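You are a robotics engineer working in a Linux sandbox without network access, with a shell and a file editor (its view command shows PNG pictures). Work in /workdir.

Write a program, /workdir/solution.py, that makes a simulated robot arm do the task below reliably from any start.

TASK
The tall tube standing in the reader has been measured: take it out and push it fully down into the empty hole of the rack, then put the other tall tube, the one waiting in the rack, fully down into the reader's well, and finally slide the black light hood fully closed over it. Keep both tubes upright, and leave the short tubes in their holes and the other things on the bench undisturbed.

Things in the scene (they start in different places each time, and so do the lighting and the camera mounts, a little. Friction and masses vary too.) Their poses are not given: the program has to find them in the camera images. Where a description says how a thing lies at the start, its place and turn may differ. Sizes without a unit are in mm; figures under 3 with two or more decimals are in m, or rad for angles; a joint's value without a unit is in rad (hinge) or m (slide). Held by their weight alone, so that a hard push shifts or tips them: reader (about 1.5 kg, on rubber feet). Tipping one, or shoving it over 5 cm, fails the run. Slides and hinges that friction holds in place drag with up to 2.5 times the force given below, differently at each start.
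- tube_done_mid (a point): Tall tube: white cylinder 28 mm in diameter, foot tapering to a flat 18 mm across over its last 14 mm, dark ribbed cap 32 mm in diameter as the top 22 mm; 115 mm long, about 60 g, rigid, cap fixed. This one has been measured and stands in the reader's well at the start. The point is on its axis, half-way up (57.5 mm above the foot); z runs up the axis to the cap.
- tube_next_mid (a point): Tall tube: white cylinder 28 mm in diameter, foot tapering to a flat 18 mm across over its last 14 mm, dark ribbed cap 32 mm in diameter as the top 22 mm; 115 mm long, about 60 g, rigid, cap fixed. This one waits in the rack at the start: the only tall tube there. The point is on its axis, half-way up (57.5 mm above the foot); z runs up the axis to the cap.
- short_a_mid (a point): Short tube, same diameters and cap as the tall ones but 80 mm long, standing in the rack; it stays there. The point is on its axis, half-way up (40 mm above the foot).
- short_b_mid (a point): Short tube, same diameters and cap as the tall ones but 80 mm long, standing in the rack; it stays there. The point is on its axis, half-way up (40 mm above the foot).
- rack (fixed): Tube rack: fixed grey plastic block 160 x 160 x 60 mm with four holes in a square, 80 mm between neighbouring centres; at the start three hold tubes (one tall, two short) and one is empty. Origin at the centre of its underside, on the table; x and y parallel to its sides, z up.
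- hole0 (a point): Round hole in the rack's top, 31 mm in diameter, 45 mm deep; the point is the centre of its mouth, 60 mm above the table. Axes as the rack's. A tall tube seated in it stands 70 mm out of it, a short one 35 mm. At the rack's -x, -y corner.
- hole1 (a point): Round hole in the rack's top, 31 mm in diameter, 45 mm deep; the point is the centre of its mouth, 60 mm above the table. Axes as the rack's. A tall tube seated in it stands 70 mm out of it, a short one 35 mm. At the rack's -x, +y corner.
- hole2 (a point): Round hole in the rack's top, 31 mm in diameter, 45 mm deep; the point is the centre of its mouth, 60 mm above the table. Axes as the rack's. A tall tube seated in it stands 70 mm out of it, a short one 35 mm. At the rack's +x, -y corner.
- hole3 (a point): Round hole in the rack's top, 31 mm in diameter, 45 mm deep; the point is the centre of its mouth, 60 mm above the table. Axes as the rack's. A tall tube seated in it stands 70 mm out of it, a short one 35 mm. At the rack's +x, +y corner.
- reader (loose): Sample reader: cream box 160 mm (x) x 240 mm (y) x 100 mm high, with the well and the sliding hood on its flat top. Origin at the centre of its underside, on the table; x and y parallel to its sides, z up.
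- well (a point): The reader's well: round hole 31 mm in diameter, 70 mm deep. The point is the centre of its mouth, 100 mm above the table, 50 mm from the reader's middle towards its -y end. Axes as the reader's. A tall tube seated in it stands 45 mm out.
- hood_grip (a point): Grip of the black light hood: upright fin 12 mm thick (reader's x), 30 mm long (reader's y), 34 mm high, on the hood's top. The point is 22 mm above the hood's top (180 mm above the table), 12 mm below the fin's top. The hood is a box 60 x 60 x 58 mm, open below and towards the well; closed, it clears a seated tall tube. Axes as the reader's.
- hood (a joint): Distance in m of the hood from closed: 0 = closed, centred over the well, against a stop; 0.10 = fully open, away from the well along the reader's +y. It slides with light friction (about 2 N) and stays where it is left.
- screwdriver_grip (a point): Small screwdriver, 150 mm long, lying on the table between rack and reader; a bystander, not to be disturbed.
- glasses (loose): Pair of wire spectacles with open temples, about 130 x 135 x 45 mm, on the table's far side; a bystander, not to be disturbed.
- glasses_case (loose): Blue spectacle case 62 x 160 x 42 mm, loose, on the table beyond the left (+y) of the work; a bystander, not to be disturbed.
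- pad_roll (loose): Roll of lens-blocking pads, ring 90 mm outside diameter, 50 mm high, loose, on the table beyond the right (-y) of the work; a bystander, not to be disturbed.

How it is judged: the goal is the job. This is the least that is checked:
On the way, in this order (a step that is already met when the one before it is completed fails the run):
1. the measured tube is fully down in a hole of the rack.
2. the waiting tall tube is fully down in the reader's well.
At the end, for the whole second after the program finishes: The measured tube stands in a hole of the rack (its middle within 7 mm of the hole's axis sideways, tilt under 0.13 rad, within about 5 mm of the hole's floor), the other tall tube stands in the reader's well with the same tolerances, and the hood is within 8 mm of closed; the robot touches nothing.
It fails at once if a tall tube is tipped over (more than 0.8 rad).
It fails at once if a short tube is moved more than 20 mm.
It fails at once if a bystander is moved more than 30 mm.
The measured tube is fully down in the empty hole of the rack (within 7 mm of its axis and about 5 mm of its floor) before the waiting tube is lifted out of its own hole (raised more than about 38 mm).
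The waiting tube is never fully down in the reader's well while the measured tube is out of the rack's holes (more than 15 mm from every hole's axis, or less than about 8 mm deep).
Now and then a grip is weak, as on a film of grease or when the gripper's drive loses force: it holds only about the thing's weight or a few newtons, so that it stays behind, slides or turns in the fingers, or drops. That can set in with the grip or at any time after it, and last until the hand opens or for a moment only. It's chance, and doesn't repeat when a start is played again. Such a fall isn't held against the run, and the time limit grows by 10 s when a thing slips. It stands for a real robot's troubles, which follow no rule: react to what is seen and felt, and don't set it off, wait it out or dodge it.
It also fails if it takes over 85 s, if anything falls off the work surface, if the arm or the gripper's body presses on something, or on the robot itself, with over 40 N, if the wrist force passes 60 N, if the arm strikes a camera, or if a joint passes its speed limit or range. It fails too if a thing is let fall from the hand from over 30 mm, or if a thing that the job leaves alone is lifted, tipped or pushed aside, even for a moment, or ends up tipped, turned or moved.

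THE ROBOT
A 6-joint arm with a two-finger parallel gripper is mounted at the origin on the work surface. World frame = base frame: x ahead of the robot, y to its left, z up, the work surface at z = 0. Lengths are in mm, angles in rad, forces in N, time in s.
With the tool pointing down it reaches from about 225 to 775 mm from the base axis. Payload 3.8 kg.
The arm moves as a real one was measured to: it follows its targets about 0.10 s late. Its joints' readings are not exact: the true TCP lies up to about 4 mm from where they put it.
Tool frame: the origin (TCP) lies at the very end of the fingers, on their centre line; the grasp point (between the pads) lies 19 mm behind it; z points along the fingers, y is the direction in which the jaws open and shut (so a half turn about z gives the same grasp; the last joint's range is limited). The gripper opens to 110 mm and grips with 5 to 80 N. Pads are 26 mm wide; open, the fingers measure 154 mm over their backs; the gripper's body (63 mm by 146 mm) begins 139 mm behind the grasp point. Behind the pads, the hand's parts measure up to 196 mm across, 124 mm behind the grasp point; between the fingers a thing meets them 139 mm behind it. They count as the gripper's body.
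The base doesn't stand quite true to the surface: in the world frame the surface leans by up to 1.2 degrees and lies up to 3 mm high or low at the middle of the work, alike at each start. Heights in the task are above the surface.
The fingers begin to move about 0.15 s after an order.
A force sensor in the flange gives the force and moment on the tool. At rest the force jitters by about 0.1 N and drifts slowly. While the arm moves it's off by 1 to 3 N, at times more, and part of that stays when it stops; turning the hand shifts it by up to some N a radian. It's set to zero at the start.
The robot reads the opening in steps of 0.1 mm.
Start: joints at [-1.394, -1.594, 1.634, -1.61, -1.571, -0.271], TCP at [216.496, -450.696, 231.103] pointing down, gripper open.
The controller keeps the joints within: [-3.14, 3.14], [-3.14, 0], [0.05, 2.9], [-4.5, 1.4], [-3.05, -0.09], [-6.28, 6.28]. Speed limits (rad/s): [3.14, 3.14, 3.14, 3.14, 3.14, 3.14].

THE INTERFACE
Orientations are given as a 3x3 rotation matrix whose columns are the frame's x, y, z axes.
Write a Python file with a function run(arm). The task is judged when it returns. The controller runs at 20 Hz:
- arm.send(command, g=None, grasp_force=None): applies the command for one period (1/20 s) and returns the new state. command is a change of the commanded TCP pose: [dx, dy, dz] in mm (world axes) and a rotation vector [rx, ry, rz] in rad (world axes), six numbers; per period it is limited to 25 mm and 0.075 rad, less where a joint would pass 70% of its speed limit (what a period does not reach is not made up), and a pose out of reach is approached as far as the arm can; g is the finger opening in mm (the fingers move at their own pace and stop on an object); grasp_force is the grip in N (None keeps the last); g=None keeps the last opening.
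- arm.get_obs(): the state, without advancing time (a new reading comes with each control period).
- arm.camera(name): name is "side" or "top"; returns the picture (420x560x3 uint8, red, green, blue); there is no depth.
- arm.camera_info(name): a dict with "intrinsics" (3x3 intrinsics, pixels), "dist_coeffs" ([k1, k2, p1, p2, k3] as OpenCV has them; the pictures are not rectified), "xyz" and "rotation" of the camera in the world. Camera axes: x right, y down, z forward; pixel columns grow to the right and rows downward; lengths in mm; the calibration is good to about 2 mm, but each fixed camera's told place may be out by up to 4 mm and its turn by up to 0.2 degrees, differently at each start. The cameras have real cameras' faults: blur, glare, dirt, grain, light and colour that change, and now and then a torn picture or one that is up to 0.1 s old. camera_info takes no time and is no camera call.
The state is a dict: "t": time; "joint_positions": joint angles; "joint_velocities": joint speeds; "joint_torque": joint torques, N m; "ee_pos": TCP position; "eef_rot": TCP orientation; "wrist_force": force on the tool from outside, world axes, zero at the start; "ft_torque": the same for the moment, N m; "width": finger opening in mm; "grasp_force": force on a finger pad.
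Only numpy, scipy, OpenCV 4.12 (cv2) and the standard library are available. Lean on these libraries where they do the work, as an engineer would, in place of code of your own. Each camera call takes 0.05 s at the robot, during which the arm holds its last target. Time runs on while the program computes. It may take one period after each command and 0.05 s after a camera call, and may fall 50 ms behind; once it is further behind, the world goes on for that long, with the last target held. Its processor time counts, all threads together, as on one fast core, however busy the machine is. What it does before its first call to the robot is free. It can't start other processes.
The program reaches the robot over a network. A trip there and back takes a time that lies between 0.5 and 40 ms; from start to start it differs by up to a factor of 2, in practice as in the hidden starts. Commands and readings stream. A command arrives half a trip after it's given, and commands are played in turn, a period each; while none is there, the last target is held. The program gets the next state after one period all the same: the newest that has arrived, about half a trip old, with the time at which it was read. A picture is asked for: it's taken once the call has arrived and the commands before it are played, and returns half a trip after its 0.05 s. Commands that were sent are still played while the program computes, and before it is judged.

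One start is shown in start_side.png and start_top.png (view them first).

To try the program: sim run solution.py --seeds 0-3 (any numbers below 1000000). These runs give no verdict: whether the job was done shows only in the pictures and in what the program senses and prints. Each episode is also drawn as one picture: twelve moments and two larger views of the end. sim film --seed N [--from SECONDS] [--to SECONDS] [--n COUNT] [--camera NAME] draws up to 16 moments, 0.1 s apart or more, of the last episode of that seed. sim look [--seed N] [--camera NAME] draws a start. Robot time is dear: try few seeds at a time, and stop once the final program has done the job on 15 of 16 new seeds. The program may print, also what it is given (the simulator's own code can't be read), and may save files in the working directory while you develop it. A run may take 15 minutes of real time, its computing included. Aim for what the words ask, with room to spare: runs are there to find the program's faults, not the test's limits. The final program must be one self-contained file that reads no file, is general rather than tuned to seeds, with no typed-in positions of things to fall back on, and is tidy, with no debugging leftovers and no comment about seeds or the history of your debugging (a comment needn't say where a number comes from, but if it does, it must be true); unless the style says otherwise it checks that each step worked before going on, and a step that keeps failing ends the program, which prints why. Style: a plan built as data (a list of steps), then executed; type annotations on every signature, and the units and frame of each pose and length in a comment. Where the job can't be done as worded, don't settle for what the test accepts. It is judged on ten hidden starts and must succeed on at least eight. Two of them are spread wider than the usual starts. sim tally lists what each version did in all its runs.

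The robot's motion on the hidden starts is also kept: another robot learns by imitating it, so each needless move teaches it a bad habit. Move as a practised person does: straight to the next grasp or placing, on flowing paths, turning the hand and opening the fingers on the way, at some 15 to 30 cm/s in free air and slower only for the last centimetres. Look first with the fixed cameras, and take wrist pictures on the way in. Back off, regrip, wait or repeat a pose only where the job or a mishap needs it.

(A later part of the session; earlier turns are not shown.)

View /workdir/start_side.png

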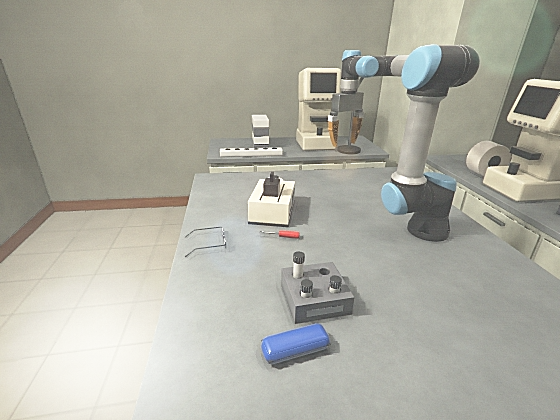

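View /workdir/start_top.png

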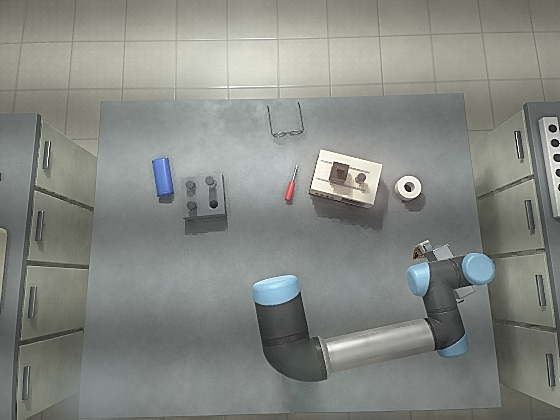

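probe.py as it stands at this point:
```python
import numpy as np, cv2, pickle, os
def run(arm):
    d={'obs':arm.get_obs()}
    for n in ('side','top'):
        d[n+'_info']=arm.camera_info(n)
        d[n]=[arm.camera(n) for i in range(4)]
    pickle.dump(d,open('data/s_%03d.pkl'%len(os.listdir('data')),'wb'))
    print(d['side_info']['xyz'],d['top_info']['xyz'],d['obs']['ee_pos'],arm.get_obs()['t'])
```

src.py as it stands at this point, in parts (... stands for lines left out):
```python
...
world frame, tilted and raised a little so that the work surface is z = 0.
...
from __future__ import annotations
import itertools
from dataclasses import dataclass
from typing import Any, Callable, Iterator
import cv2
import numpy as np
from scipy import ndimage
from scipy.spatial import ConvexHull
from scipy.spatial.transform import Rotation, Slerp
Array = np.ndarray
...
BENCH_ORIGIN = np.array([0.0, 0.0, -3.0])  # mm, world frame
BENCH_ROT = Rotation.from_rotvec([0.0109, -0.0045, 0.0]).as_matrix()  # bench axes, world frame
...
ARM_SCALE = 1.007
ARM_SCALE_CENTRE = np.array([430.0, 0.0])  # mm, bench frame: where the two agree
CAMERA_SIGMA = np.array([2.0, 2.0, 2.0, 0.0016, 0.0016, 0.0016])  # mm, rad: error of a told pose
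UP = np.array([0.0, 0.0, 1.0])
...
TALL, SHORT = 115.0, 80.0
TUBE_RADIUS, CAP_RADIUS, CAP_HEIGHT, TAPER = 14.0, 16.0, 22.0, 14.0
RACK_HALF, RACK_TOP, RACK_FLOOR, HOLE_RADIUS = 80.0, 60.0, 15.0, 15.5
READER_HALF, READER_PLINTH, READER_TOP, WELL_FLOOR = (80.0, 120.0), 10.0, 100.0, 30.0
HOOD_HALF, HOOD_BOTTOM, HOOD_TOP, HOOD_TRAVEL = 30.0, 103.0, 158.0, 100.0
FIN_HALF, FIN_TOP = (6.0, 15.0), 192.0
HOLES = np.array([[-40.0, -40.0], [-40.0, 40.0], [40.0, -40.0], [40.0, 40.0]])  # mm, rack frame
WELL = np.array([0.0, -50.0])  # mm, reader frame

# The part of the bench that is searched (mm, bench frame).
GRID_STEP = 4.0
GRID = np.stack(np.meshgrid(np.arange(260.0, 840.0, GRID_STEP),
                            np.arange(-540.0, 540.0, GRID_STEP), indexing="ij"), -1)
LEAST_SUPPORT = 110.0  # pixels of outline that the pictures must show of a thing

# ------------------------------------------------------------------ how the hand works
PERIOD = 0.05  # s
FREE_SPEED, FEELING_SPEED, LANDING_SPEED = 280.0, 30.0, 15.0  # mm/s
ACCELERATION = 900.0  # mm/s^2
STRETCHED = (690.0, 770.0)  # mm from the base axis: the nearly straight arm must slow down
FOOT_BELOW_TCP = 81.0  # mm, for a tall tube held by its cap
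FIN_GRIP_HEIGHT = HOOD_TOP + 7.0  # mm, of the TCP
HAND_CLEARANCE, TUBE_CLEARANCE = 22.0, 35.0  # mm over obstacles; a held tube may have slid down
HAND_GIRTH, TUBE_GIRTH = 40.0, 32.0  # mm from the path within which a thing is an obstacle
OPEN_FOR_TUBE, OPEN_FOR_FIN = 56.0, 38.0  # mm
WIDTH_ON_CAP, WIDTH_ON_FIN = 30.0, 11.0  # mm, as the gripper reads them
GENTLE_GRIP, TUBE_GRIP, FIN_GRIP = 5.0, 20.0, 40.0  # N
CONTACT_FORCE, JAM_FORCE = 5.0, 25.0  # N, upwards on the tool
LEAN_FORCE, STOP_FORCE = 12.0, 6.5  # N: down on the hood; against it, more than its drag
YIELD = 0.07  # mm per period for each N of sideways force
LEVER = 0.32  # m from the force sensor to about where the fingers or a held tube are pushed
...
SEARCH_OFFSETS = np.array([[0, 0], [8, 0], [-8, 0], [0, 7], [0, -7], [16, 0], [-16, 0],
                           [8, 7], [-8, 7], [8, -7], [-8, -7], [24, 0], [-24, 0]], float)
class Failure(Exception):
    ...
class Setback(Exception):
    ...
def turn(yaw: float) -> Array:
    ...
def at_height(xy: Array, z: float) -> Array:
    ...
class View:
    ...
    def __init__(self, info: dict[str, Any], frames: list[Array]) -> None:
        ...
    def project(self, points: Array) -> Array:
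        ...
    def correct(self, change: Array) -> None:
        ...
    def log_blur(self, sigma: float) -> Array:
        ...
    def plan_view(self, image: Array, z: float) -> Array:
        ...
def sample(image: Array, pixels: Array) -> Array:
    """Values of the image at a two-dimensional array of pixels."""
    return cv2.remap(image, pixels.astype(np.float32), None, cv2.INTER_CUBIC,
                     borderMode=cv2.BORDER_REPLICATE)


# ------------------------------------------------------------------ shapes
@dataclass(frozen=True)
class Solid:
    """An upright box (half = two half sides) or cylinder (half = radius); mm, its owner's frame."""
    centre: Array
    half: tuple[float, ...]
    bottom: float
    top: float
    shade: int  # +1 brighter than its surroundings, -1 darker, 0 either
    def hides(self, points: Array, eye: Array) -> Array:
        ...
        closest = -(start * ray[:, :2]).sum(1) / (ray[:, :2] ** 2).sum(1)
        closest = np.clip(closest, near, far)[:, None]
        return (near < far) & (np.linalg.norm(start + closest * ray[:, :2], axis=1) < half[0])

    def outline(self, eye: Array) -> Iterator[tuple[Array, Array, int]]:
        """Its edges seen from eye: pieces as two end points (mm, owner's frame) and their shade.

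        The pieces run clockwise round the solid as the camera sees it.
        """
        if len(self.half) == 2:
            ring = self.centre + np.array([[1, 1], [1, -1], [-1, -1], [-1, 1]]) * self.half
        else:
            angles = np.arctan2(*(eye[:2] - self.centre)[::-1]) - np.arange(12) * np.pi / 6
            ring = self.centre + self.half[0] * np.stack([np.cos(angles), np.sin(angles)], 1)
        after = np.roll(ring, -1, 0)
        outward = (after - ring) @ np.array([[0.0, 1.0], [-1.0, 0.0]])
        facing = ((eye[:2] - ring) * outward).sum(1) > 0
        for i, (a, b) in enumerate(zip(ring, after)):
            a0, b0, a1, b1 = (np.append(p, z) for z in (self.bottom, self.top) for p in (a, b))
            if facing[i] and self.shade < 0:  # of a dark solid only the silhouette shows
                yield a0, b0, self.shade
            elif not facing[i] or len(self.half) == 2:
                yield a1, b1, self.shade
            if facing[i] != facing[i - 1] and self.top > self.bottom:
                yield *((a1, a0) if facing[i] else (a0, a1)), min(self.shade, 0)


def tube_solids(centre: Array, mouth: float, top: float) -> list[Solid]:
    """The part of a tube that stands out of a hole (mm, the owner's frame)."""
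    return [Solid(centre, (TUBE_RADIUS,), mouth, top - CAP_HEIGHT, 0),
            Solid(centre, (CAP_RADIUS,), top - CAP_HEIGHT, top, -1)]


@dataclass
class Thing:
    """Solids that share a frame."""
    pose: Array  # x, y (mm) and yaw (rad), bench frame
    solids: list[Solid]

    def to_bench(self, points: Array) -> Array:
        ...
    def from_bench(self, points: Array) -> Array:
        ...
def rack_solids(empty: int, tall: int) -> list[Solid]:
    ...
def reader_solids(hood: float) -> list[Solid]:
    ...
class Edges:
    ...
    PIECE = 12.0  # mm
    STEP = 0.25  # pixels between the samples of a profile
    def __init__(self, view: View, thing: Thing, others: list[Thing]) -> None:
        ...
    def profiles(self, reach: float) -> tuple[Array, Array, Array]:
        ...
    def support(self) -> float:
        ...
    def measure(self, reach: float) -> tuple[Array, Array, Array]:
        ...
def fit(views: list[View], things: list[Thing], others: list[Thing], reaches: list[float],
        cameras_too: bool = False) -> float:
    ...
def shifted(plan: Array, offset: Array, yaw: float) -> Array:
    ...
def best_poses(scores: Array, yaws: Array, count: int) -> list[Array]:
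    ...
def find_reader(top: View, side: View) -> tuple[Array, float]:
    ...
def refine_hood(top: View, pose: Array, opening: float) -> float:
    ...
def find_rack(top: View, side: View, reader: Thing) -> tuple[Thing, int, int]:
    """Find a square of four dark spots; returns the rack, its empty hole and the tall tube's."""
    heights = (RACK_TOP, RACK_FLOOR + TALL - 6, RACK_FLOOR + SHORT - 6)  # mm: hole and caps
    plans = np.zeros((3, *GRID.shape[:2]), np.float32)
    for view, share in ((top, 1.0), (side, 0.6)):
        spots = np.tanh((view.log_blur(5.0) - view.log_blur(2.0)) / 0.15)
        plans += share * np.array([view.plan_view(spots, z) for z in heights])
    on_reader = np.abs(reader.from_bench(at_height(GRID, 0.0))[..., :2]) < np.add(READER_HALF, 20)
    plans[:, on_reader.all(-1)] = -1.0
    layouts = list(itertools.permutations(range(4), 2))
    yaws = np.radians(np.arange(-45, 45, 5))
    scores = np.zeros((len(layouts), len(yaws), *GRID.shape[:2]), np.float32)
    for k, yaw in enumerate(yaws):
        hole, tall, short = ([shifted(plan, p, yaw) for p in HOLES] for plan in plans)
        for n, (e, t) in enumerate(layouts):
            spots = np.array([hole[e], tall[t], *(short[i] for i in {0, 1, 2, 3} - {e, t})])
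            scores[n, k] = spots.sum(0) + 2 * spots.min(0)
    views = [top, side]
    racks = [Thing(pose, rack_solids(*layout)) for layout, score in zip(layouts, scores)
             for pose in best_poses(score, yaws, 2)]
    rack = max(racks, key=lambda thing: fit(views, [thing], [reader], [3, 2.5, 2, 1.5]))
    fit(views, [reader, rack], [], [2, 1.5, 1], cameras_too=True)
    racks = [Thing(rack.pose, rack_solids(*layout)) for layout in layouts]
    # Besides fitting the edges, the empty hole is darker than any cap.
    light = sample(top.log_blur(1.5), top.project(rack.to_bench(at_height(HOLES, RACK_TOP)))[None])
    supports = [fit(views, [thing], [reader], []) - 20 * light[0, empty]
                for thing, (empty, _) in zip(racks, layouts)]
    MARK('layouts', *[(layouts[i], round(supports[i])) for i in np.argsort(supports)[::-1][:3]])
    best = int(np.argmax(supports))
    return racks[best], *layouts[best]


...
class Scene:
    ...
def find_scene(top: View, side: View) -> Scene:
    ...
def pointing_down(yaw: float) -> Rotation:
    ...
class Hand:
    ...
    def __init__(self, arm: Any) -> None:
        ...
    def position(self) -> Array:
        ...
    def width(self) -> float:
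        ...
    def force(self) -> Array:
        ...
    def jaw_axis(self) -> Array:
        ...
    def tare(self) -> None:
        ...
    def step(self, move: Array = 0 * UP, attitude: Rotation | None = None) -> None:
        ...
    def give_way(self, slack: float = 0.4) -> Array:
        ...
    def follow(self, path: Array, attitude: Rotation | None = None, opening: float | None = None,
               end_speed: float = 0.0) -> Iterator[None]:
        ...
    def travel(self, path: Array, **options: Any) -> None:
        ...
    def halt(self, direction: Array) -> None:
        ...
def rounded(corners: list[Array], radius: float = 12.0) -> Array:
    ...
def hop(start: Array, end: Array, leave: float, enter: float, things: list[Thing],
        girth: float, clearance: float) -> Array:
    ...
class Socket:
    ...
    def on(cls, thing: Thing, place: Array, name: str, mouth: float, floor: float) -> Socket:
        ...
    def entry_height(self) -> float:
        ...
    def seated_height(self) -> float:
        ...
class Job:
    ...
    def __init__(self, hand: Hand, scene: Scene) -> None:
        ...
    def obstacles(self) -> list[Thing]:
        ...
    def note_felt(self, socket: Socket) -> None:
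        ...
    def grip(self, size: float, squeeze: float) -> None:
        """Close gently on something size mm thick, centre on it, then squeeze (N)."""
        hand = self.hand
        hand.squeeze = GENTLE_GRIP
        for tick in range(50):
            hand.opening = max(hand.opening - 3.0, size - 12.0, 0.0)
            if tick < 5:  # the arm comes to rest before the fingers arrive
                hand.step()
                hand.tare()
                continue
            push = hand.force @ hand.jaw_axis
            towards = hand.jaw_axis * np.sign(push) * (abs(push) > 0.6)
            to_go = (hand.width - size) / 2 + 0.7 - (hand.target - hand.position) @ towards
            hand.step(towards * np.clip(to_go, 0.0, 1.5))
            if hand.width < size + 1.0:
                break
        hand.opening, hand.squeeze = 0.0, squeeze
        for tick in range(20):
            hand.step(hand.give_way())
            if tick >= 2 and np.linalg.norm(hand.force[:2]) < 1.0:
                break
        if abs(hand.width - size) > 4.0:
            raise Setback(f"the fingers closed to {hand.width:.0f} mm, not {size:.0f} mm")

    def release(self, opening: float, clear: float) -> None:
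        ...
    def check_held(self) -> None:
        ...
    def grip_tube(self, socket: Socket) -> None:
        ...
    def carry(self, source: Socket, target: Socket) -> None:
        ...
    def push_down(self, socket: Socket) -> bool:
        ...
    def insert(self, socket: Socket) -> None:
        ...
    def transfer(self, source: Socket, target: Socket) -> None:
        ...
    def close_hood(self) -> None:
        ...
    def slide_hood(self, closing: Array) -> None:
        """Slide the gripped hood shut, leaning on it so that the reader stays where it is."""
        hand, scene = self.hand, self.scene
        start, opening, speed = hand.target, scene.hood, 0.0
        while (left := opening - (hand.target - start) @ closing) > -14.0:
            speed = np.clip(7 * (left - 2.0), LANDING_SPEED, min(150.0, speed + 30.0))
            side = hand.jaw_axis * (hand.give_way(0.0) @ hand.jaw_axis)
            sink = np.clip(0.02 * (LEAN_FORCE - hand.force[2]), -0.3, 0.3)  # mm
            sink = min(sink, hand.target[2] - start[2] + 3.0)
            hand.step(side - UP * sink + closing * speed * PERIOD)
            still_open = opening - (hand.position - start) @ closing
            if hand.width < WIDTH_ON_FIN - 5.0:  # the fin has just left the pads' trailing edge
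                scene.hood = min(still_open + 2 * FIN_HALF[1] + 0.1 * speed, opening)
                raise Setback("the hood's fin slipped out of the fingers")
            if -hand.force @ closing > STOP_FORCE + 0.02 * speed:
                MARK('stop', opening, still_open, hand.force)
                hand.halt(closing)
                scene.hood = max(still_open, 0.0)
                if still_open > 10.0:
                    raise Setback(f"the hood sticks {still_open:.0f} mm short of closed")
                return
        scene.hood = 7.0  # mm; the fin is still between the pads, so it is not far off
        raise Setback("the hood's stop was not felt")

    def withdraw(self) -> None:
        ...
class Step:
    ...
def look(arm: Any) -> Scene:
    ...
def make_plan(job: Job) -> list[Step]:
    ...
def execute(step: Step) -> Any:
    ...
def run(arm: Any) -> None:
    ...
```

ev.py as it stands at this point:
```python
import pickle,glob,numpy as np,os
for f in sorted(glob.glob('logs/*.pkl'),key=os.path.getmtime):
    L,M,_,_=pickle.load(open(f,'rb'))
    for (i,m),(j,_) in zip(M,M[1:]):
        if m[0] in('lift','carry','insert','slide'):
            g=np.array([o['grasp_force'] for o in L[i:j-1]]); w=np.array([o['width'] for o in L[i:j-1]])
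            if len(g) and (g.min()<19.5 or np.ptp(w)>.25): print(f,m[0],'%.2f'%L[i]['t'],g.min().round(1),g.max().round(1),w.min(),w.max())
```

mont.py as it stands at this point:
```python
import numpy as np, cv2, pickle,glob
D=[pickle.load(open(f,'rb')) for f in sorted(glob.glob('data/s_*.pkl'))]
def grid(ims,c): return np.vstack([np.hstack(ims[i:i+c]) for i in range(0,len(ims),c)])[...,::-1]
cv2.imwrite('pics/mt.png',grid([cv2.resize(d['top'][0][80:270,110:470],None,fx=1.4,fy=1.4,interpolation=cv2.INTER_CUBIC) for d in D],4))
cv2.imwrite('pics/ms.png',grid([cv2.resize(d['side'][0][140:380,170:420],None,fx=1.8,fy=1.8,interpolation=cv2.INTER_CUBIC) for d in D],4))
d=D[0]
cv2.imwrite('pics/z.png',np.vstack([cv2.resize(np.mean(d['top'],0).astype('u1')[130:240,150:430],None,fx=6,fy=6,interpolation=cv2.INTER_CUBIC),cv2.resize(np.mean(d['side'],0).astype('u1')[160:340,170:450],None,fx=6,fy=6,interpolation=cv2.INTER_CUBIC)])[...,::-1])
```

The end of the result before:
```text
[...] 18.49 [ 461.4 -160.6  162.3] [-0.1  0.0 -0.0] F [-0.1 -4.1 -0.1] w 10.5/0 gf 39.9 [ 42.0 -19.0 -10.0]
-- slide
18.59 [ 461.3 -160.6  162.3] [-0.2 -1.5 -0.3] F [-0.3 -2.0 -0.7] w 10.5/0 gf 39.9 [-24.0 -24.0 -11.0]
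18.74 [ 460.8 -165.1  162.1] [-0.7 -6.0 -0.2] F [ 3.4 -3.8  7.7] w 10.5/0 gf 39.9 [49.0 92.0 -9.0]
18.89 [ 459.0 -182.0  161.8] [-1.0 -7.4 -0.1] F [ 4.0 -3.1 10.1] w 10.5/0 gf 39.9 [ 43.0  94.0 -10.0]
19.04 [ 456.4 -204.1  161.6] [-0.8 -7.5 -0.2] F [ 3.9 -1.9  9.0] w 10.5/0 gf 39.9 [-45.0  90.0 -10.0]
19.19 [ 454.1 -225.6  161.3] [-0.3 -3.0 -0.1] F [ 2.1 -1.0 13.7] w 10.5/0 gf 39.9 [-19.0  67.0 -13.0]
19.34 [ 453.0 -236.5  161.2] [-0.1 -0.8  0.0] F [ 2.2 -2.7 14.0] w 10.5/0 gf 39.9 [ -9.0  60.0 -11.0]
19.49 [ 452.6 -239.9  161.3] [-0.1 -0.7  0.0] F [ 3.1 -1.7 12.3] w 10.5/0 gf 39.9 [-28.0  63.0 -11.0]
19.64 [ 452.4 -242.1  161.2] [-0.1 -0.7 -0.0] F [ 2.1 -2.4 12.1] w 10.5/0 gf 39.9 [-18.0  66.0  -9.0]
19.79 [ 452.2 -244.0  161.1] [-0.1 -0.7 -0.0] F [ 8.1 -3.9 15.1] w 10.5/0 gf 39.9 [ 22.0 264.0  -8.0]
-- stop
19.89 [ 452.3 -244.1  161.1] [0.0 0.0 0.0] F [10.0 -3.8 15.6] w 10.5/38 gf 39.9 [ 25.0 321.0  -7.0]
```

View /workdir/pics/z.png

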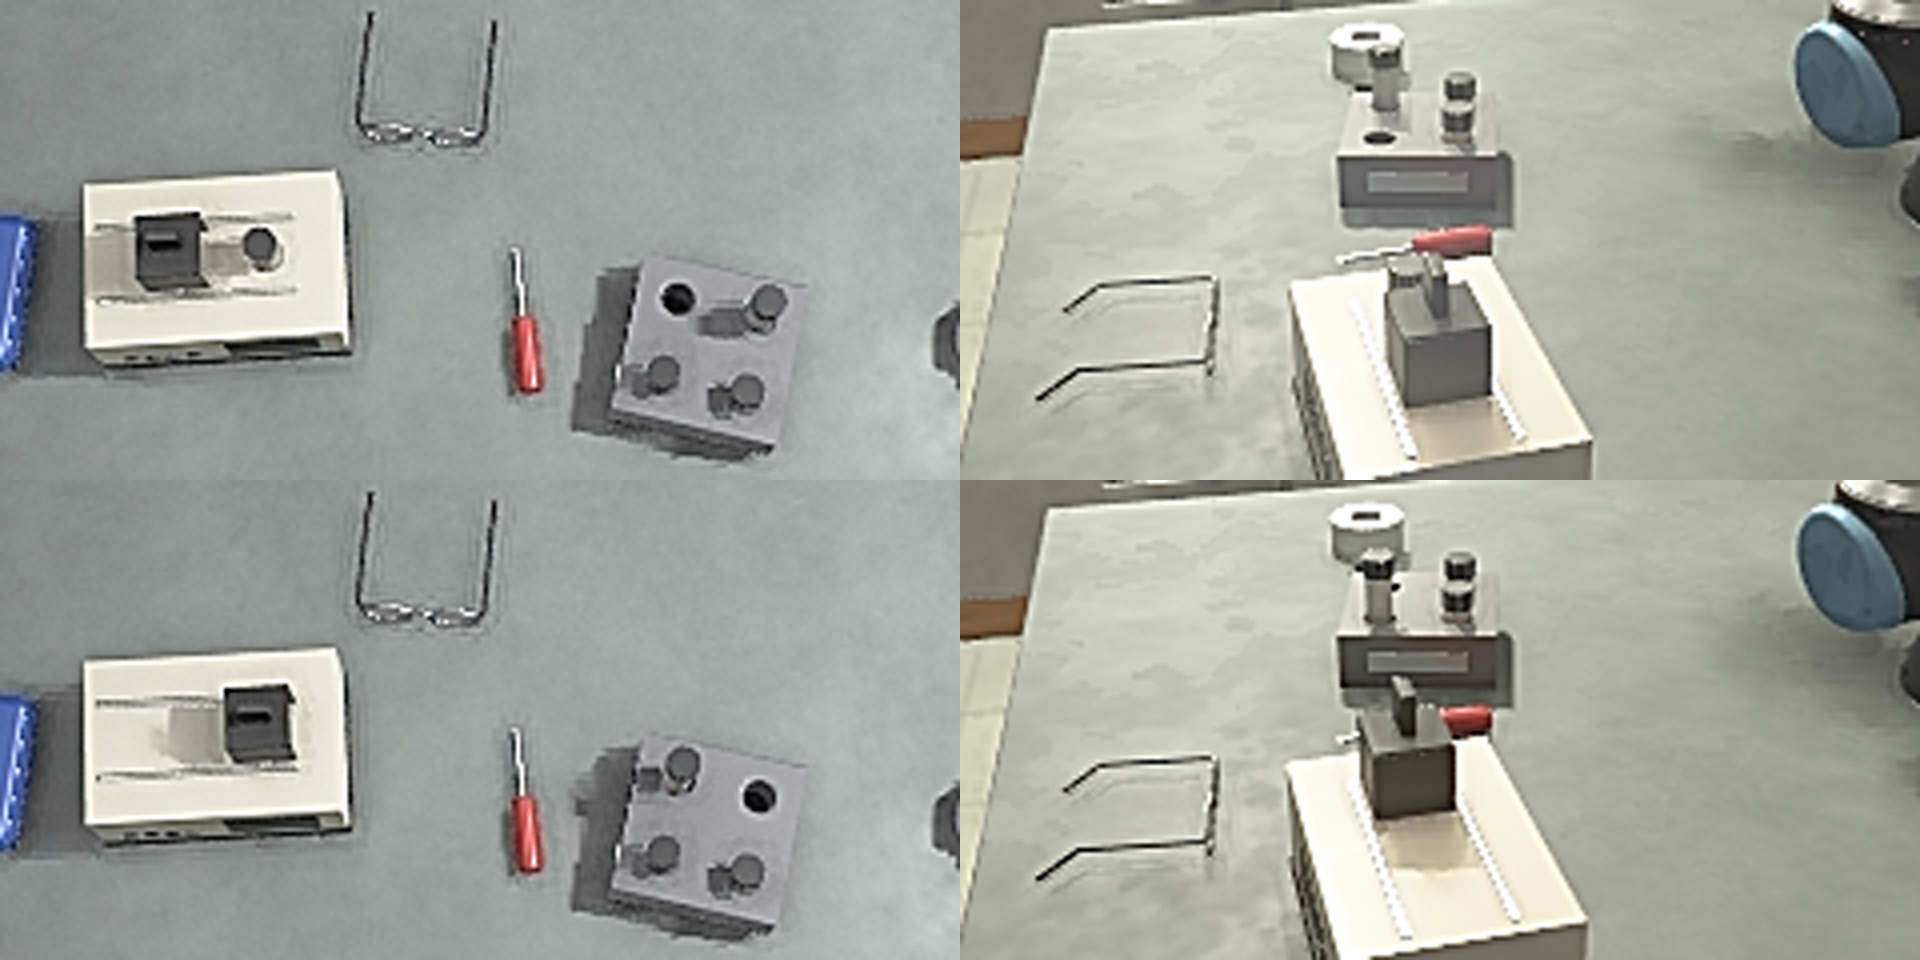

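```bash
cd /workdir; python3 - <<'E'
s=open('src.py').read()
s=s.replace("if hand.width < size + 1.0:","if hand.width < size + 2.0:").replace("for tick in range(50):","for tick in range(35):")
s=s.replace("side = hand.jaw_axis * (hand.give_way(0.0) @ hand.jaw_axis)","side = 0.5 * hand.jaw_axis * (hand.give_way(0.0) @ hand.jaw_axis)")
open('src.py','w').write(s)
E
cat > lay.py <<'E'
import pickle,glob,time
import src; from src import *
MM=[]; src.MARK=lambda *a:MM.append(a)
ls=list(itertools.permutations(range(4),2)); OUT=[]
def feats(V,rack,reader,truth,name):
    F=[]
    for l in ls:
        th=Thing(rack.pose,rack_solids(*l)); row=[]
        for v in V:
            E=Edges(v,th,[reader]); c=E.profiles(.5)[1].max(1); c0=E.profiles(.25)[1].max(1)
            row+=[E.length@np.tanh(c/.15),E.length.sum(),E.length@np.tanh(c0/.4)]
        row.append(sample(V[0].log_blur(1.5),V[0].project(rack.to_bench(at_height(HOLES,60.)))[None])[0,l[0]])
        F.append(row)
    OUT.append((name,ls.index(truth),np.array(F)))
for f in glob.glob('logs/*.pkl'):
    L,M,P,I=pickle.load(open(f,'rb'))
    if len(P)<16: continue
    V=[View(I[n],[im for i,m,im in P if m==n and i==0]) for n in('top','side')]; sc=find_scene(*V)
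    W=[View(I[n],[im for i,m,im in P if m==n and i>0]) for n in('top','side')]
    for v,w in zip(W,V): v.eye,v.axes=w.eye,w.axes
    rd=Thing(sc.reader.pose,reader_solids(0))
    ra,e,t=find_rack(*W,rd); 
    if (e,t)!=(sc.tall,sc.empty) or MM[-1][1][1]-MM[-1][2][1]<20: print(f,(sc.tall,sc.empty),MM[-1])
    feats(W,sc.rack,rd,(sc.tall,sc.empty),f)
for f in sorted(glob.glob('data/s_*.pkl')):
    d=pickle.load(open(f,'rb')); V=[View(d[n+'_info'],d[n]) for n in('top','side')]; sc=find_scene(*V)
    feats(V,sc.rack,sc.reader,(sc.empty,sc.tall),f)
pickle.dump(OUT,open('lay.pkl','wb'))
def ev(w):
    m=[]
    for n,t,F in OUT:
        s=F@w; m.append((s[t]-np.delete(s,t).max())/(s[t]-s.mean()))
    print(w,np.round(np.sort(m)[:6],2),OUT[np.argmin(m)][0])
for w in ([1,-.25,0,1,-.25,0,0],[1,-.25,0,1,-.25,0,-20],[1,-.25,0,1,-.25,0,-40],[1,-.5,0,1,-.5,0,-20],[2,-1,0,1,-.5,0,-30],[0,-.25,1,0,-.25,1,-20],[1,-.6,0,1,-.6,0,-30]): ev(np.array(w))
E
OMP_NUM_THREADS=1 python3 lay.py
```

```text
logs/7449_10380.pkl (2, 3) ('layouts', ((2, 1), 112), ((2, 3), 112), ((2, 0), 91))
[ 1.   -0.25  0.    1.   -0.25  0.    0.  ] [-0.02  0.33  0.36  0.42  0.43  0.46] logs/7449_10380.pkl
[  1.    -0.25   0.     1.    -0.25   0.   -20.  ] [-0.02  0.27  0.35  0.35  0.37  0.4 ] logs/7449_10380.pkl
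[  1.    -0.25   0.     1.    -0.25   0.   -40.  ] [-0.01  0.23  0.29  0.3   0.3   0.34] logs/7449_10380.pkl
[  1.   -0.5   0.    1.   -0.5   0.  -20. ] [-0.07  0.29  0.3   0.36  0.37  0.41] logs/7449_10380.pkl
[  2.   -1.    0.    1.   -0.5   0.  -30. ] [0.19 0.27 0.32 0.38 0.39 0.42] logs/7449_10380.pkl
[  0.    -0.25   1.     0.    -0.25   1.   -20.  ] [0.12 0.23 0.24 0.28 0.31 0.34] logs/7449_10380.pkl
[  1.   -0.6   0.    1.   -0.6   0.  -30. ] [-0.08  0.24  0.27  0.34  0.34  0.38] logs/7449_10380.pkl
```

```bash
cd /workdir; python3 - <<'E'
s=open('lay.py').read()
s=s.replace("        F.append(row)","""        lb=V[1].log_blur(1.0); g=lambda z:sample(lb,V[1].project(rack.to_bench(at_height(HOLES,z)))[None])[0,l[1]]
        row+=[g(84.),g(119.)]
        F.append(row)""")
s=s[:s.index("for w in ([1,")]+'''
for w in ([1,-.25,0,1,-.25,0,-20,0,0],[2,-.5,0,1,-.25,0,-20,0,0],[3,-.75,0,1,-.25,0,-30,0,0],[1,-.25,0,1,-.25,0,-20,20,0],[2,-.5,0,1,-.25,0,-30,20,0],[2,-.5,0,1,-.25,0,-30,40,0],[2,-.5,0,1,-.25,0,-30,25,-25],[0,-.5,2,0,-.25,1,-20,20,0],[1,-.25,0,0,0,0,0,0,0]): ev(np.array(w))
'''
open('lay.py','w').write(s)
E
OMP_NUM_THREADS=1 python3 lay.py
```

```text
logs/7449_10380.pkl (2, 3) ('layouts', ((2, 1), 112), ((2, 3), 112), ((2, 0), 91))
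[  1.    -0.25   0.     1.    -0.25   0.   -20.     0.     0.  ] [-0.02  0.27  0.35  0.35  0.37  0.4 ] logs/7449_10380.pkl
[  2.    -0.5    0.     1.    -0.25   0.   -20.     0.     0.  ] [0.27 0.27 0.33 0.39 0.45 0.46] logs/7449_10380.pkl
[  3.    -0.75   0.     1.    -0.25   0.   -30.     0.     0.  ] [0.25 0.3  0.36 0.4  0.41 0.43] data/s_020.pkl
[  1.    -0.25   0.     1.    -0.25   0.   -20.    20.     0.  ] [0.2  0.37 0.37 0.39 0.41 0.43] logs/7449_10380.pkl
[  2.    -0.5    0.     1.    -0.25   0.   -30.    20.     0.  ] [0.32 0.34 0.37 0.39 0.41 0.47] data/s_020.pkl
[  2.    -0.5    0.     1.    -0.25   0.   -30.    40.     0.  ] [0.39 0.4  0.4  0.42 0.44 0.45] data/s_020.pkl
[  2.    -0.5    0.     1.    -0.25   0.   -30.    25.   -25.  ] [0.32 0.41 0.44 0.44 0.48 0.49] logs/7449_10380.pkl
[  0.    -0.5    2.     0.    -0.25   1.   -20.    20.     0.  ] [0.32 0.34 0.35 0.36 0.38 0.39] data/s_020.pkl
[ 1.   -0.25  0.    0.    0.    0.    0.    0.    0.  ] [0.07 0.19 0.2  0.21 0.29 0.3 ] logs/7147_10200.pkl
```

```bash
cd /workdir; python3 - <<'E'
s=open('src.py').read()
a=s.index("    racks = [Thing(rack.pose, rack_solids(*layout))"); b=s.index("@dataclass\nclass Scene")
s=s[:a]+'''    # Which hole holds what: besides fitting the edges, the empty hole is darker than any cap,
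    # and the tall tube is white at the height of the short tubes' caps.
    mouths, bodies = (sample(view.log_blur(1.2),
                             view.project(rack.to_bench(at_height(HOLES, z)))[None])[0]
                      for view, z in ((top, RACK_TOP), (side, RACK_FLOOR + SHORT - CAP_HEIGHT / 2)))
    racks = [Thing(rack.pose, rack_solids(*layout)) for layout in layouts]
    merits = [2 * fit([top], [thing], [reader], []) + fit([side], [thing], [reader], [])
              - 30 * mouths[e] + 40 * bodies[t] for thing, (e, t) in zip(racks, layouts)]
    MARK('layouts', *[(layouts[i], round(merits[i])) for i in np.argsort(merits)[::-1][:3]])
    best = int(np.argmax(merits))
    return racks[best], *layouts[best]


'''+s[b:]
s=s.replace("LEAST_SUPPORT = 110.0","LEAST_SUPPORT = 90.0")
open('src.py','w').write(s)
E
for s in $(seq 500 539); do sim run probe.py --seeds $s >/dev/null; done
cat > hd2.py <<'E'
import pickle,glob,time
import src; from src import *
np.set_printoptions(precision=2,suppress=True,linewidth=200)
MM=[]; src.MARK=lambda *a:MM.append(a); T=[]
for k,f in enumerate(sorted(glob.glob('data/s_*.pkl'))):
    d=pickle.load(open(f,'rb')); V=[View(d[n+'_info'],d[n]) for n in('top','side')]; sc=find_scene(*V)
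    m=MM[-1][1][1]-MM[-1][2][1]
    if k>=48 or m<40: print(k,sc.reader.pose,sc.rack.pose,round(sc.hood),m,round(fit(V,[sc.reader],[sc.rack],[])),round(fit(V,[sc.rack],[sc.reader],[])))
    if k>=48:
        im=cv2.cvtColor(cv2.resize(V[0].grey[100:260,150:430],None,fx=1.8,fy=1.8,interpolation=cv2.INTER_CUBIC).clip(0,255).astype('u1'),8)
        for p,c in ((sc.reader.to_bench(at_height(WELL,145.)),(0,255,255)),(sc.reader.to_bench(at_height(WELL+[0,sc.hood],158.)),(255,0,255)),(sc.rack.to_bench(at_height(HOLES[sc.empty],60.)),(0,255,0)),(sc.rack.to_bench(at_height(HOLES[sc.tall],130.)),(0,0,255))):
            cv2.circle(im,tuple((((V[0].project(p)-[150,100]+.5)*1.8-.5)*16).astype(int)),32,c,-1,16,4)
        T.append(im)
cv2.imwrite('pics/z.png',np.vstack([np.hstack(T[i:i+5]) for i in range(0,40,5)]))
E
OMP_NUM_THREADS=1 python3 hd2.py
```

View /workdir/pics/z.png

```text
16 [ 433.8  -135.02   -0.09] [537.64 263.91   0.21] 89 31 309 259
20 [ 472.07 -357.79    0.01] [465.51 222.65   0.29] 93 38 303 272
48 [ 425.75 -223.95   -0.05] [636.11 143.8    0.17] 85 63 346 276
49 [633.65 140.79   0.03] [ 468.57 -158.64    0.19] 86 65 355 207
50 [ 605.71 -139.16   -0.02] [552.91 269.92   0.26] 93 97 377 320
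51 [ 502.74 -121.82    0.  ] [570.58 164.36  -0.08] 93 59 376 242
52 [ 465.54 -263.87    0.13] [529.68 234.34   0.26] 84 97 274 297
53 [ 629.   -203.17    0.3 ] [520.46 297.64  -0.11] 97 94 361 305
54 [432.37 141.69  -0.1 ] [ 422.36 -276.34   -0.17] 81 69 334 227
55 [570.41 114.94  -0.  ] [ 391.16 -314.08   -0.19] 95 72 404 196
56 [455.61 -88.74  -0.21] [529.91 203.63  -0.05] 94 52 379 212
57 [ 536.   -163.06    0.08] [465.44 222.99  -0.17] 98 78 348 269
58 [505.19 327.67  -0.06] [ 483.19 -146.26    0.23] 96 69 187 187
59 [536.73 257.12   0.23] [ 473.88 -176.21   -0.3 ] 88 52 438 226
60 [423.16 181.82  -0.17] [ 524.52 -340.67   -0.01] 95 61 359 200
61 [ 616.76 -193.15   -0.06] [481.03 290.96   0.  ] 95 101 376 300
62 [591.3  190.52  -0.06] [ 475.91 -299.34   -0.21] 85 83 463 238
63 [ 430.24 -134.86    0.27] [657.11 106.27  -0.09] 83 58 339 172
64 [ 546.15 -331.92   -0.03] [469.18 311.22   0.13] 100 96 364 315
65 [ 512.45 -291.14   -0.21] [634.97 121.74  -0.17] 85 89 343 247
66 [437.07 139.62   0.15] [ 613.82 -153.88   -0.  ] 89 68 394 222
67 [496.62 117.43  -0.03] [ 441.75 -166.15   -0.27] 99 57 385 171
68 [487.3  144.36  -0.13] [ 454.42 -231.43   -0.13] 92 72 418 218
69 [ 594.45 -152.77   -0.26] [547.71 125.1   -0.26] 85 85 297 229
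70 [ 605.65 -129.19   -0.17] [376.67 342.31  -0.21] 96 89 342 314
71 [ 452.27 -310.77    0.05] [535.06 159.41   0.19] 93 62 342 288
72 [ 551.89 -307.37   -0.15] [514.57 235.95   0.11] 90 109 311 306
73 [ 623.38 -211.41   -0.25] [562.32 129.9    0.09] 88 85 366 281
74 [463.54  95.71   0.24] [ 639.68 -175.54    0.14] 84 83 409 218
75 [ 419.03 -198.7     0.01] [529.31 322.28   0.2 ] 87 102 326 327
Traceback (most recent call last):
  File "/workdir/hd2.py", line 6, in <module>
    d=pickle.load(open(f,'rb')); V=[View(d[n+'_info'],d[n]) for n in('top','side')]; sc=find_scene(*V)
                                                                                        ~~~~~~~~~~^^^^
  File "/workdir/src.py", line 422, in find_scene
    raise Setback(f"the {name} is not seen clearly")
src.Setback: the reader is not seen clearly
```

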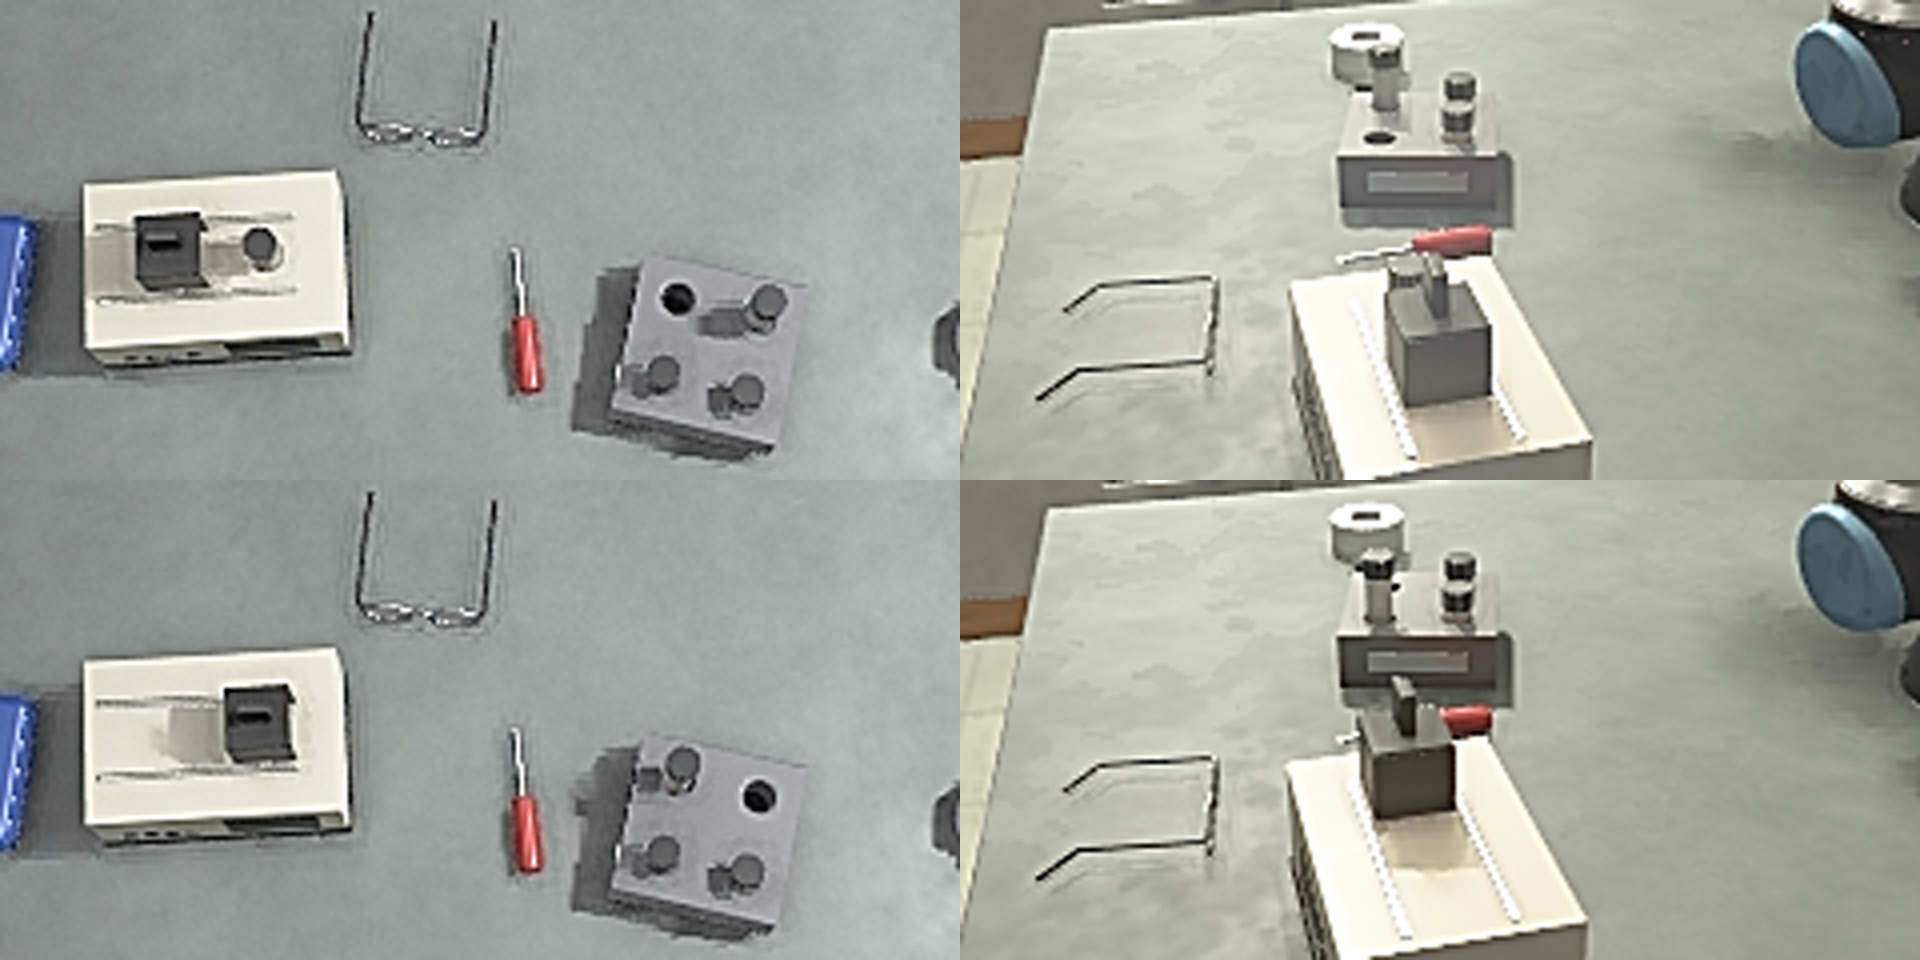

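```bash
cd /workdir; cat > show.py <<'E'
import pickle,glob,sys
import src; from src import *
src.MARK=lambda *a:0; src.LEAST_SUPPORT=-1e9
rows=[]
for k in map(int,sys.argv[1:]):
    d=pickle.load(open('data/s_%03d.pkl'%k,'rb')); V=[View(d[n+'_info'],d[n]) for n in('top','side')]; sc=find_scene(*V)
    print(k,sc.reader.pose,sc.rack.pose,fit(V,[sc.reader],[sc.rack],[]),[v.error.round(3) for v in V]); row=[]
    for v,n,(x,y) in zip(V,('top','side'),((130,90),(140,145))):
        im=cv2.resize(np.mean(d[n],0).astype('u1')[y:y+190,x:x+320,::-1],None,fx=3,fy=3,interpolation=cv2.INTER_CUBIC)
        for th in (sc.reader,sc.rack):
            for p in v.project(th.to_bench(Edges(v,th,[]).points[:,1])): cv2.circle(im,tuple((((p-[x,y]+.5)*3-.5)*16).astype(int)),16,(0,0,255),-1,16,4)
        row.append(im)
    rows.append(np.hstack(row))
cv2.imwrite('pics/z.png',np.vstack(rows))
E
python3 show.py 76 58 18
```

View /workdir/pics/z.png

```text
76 [ 487.25930217 -121.95619096    5.71008672] [ 5.25625748e+02  1.70358553e+02 -5.50376761e-02] -81.48896745485291 [array([-0.204,  0.079, -0.06 ,  0.   ,  0.   ,  0.   ]), array([ 0.212, -0.08 ,  0.035, -0.   , -0.   ,  0.   ])]
58 [ 5.05191511e+02  3.27671632e+02 -5.55664060e-02] [ 4.83191239e+02 -1.46263097e+02  2.28625226e-01] 187.1061605156452 [array([ 1.367e+00, -3.940e-01, -1.610e-01, -0.000e+00, -1.000e-03,
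       -1.000e-03]), array([-1.375e+00,  3.860e-01,  1.830e+00, -1.000e-03,  1.000e-03,
       -0.000e+00])]
18 [ 461.46033542 -309.42097956    6.02882575] [5.76697999e+02 1.93398118e+02 4.28532085e-02] 207.700718171243 [array([ 0.435,  0.688, -0.208,  0.001, -0.   ,  0.   ]), array([-4.410e-01, -6.910e-01,  2.196e+00, -1.000e-03,  0.000e+00,
       -0.000e+00])]
```

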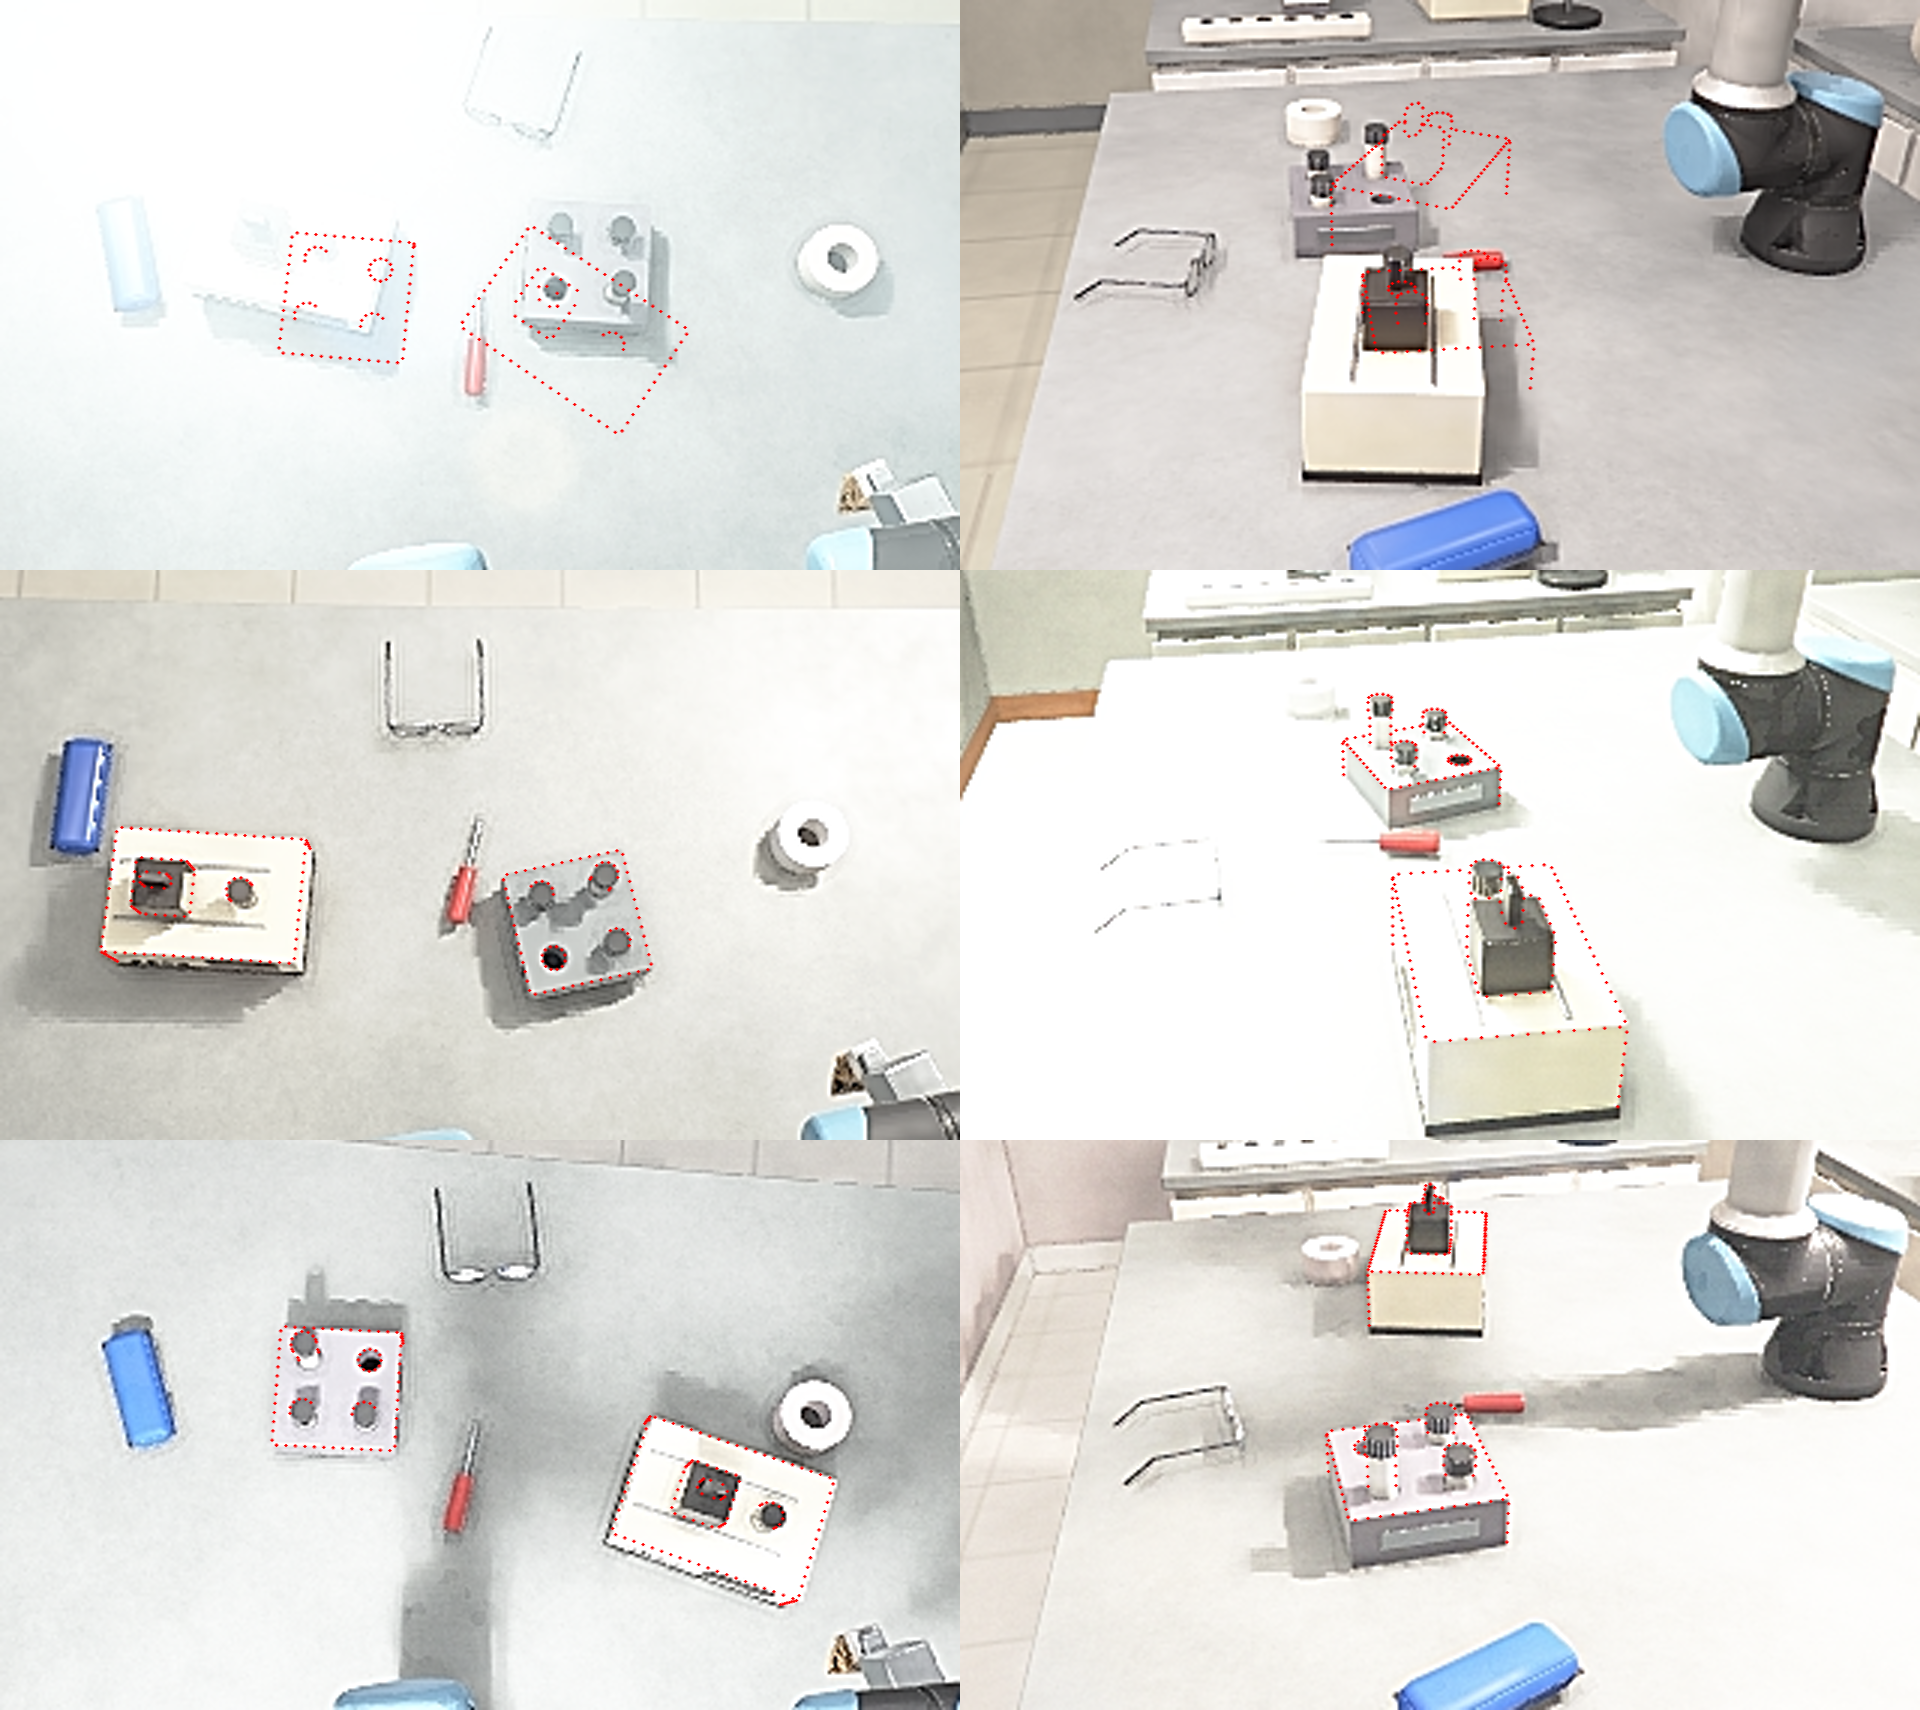

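```bash
cd /workdir; python3 - <<'E'
s=open('src.py').read()
s=s.replace('''            if facing[i] and self.shade < 0:  # of a dark solid only the silhouette shows
                yield a0, b0, self.shade
            elif not facing[i] or len(self.half) == 2:
                yield a1, b1, self.shade
''','''            if facing[i] and self.shade != 0:
                yield a0, b0, self.shade
            if not facing[i] or (len(self.half) == 2 and self.shade >= 0):
                yield a1, b1, self.shade
''')
s=s.replace('''        The pieces run clockwise round the solid as the camera sees it.''','''        The pieces have the solid (or its top) to the same side. Of dark or round solids only
        the silhouette is given.''')
open('src.py','w').write(s)
E
cat > pl.py <<'E'
import pickle,glob,sys
import src; from src import *
src.MARK=lambda *a:0
R={0:[],1:[]}
for k in range(40):
    d=pickle.load(open('data/s_%03d.pkl'%k,'rb')); V=[View(d[n+'_info'],d[n]) for n in('top','side')]; sc=find_scene(*V)
    for j,v in enumerate(V):
        E=Edges(v,sc.reader,[sc.rack]); off,w,sl=E.measure(2); m=(E.points[:,1,2]==src.READER_PLINTH)&(E.shades==1)
        c=E.profiles(3)[1][m].mean(0); R[j].append(np.r_[np.average(off[m],weights=w[m]+1e-6),w[m].mean(),np.mean(-sl[m,5]),c[::2]])
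np.set_printoptions(precision=2,suppress=True,linewidth=200)
for j in R: print(np.mean(R[j],0),np.std(R[j],0)[:2])
E
python3 pl.py
```

```text
[ 0.52  0.9   0.03 -0.01 -0.07 -0.15 -0.19 -0.12  0.07  0.24  0.25  0.17  0.13  0.14  0.2   0.24] [0.42 0.08]
[ 0.35  0.93  0.17 -0.24 -0.27 -0.24 -0.15  0.    0.22  0.4   0.42  0.3   0.14  0.03 -0.01 -0.01] [0.13 0.33]
```

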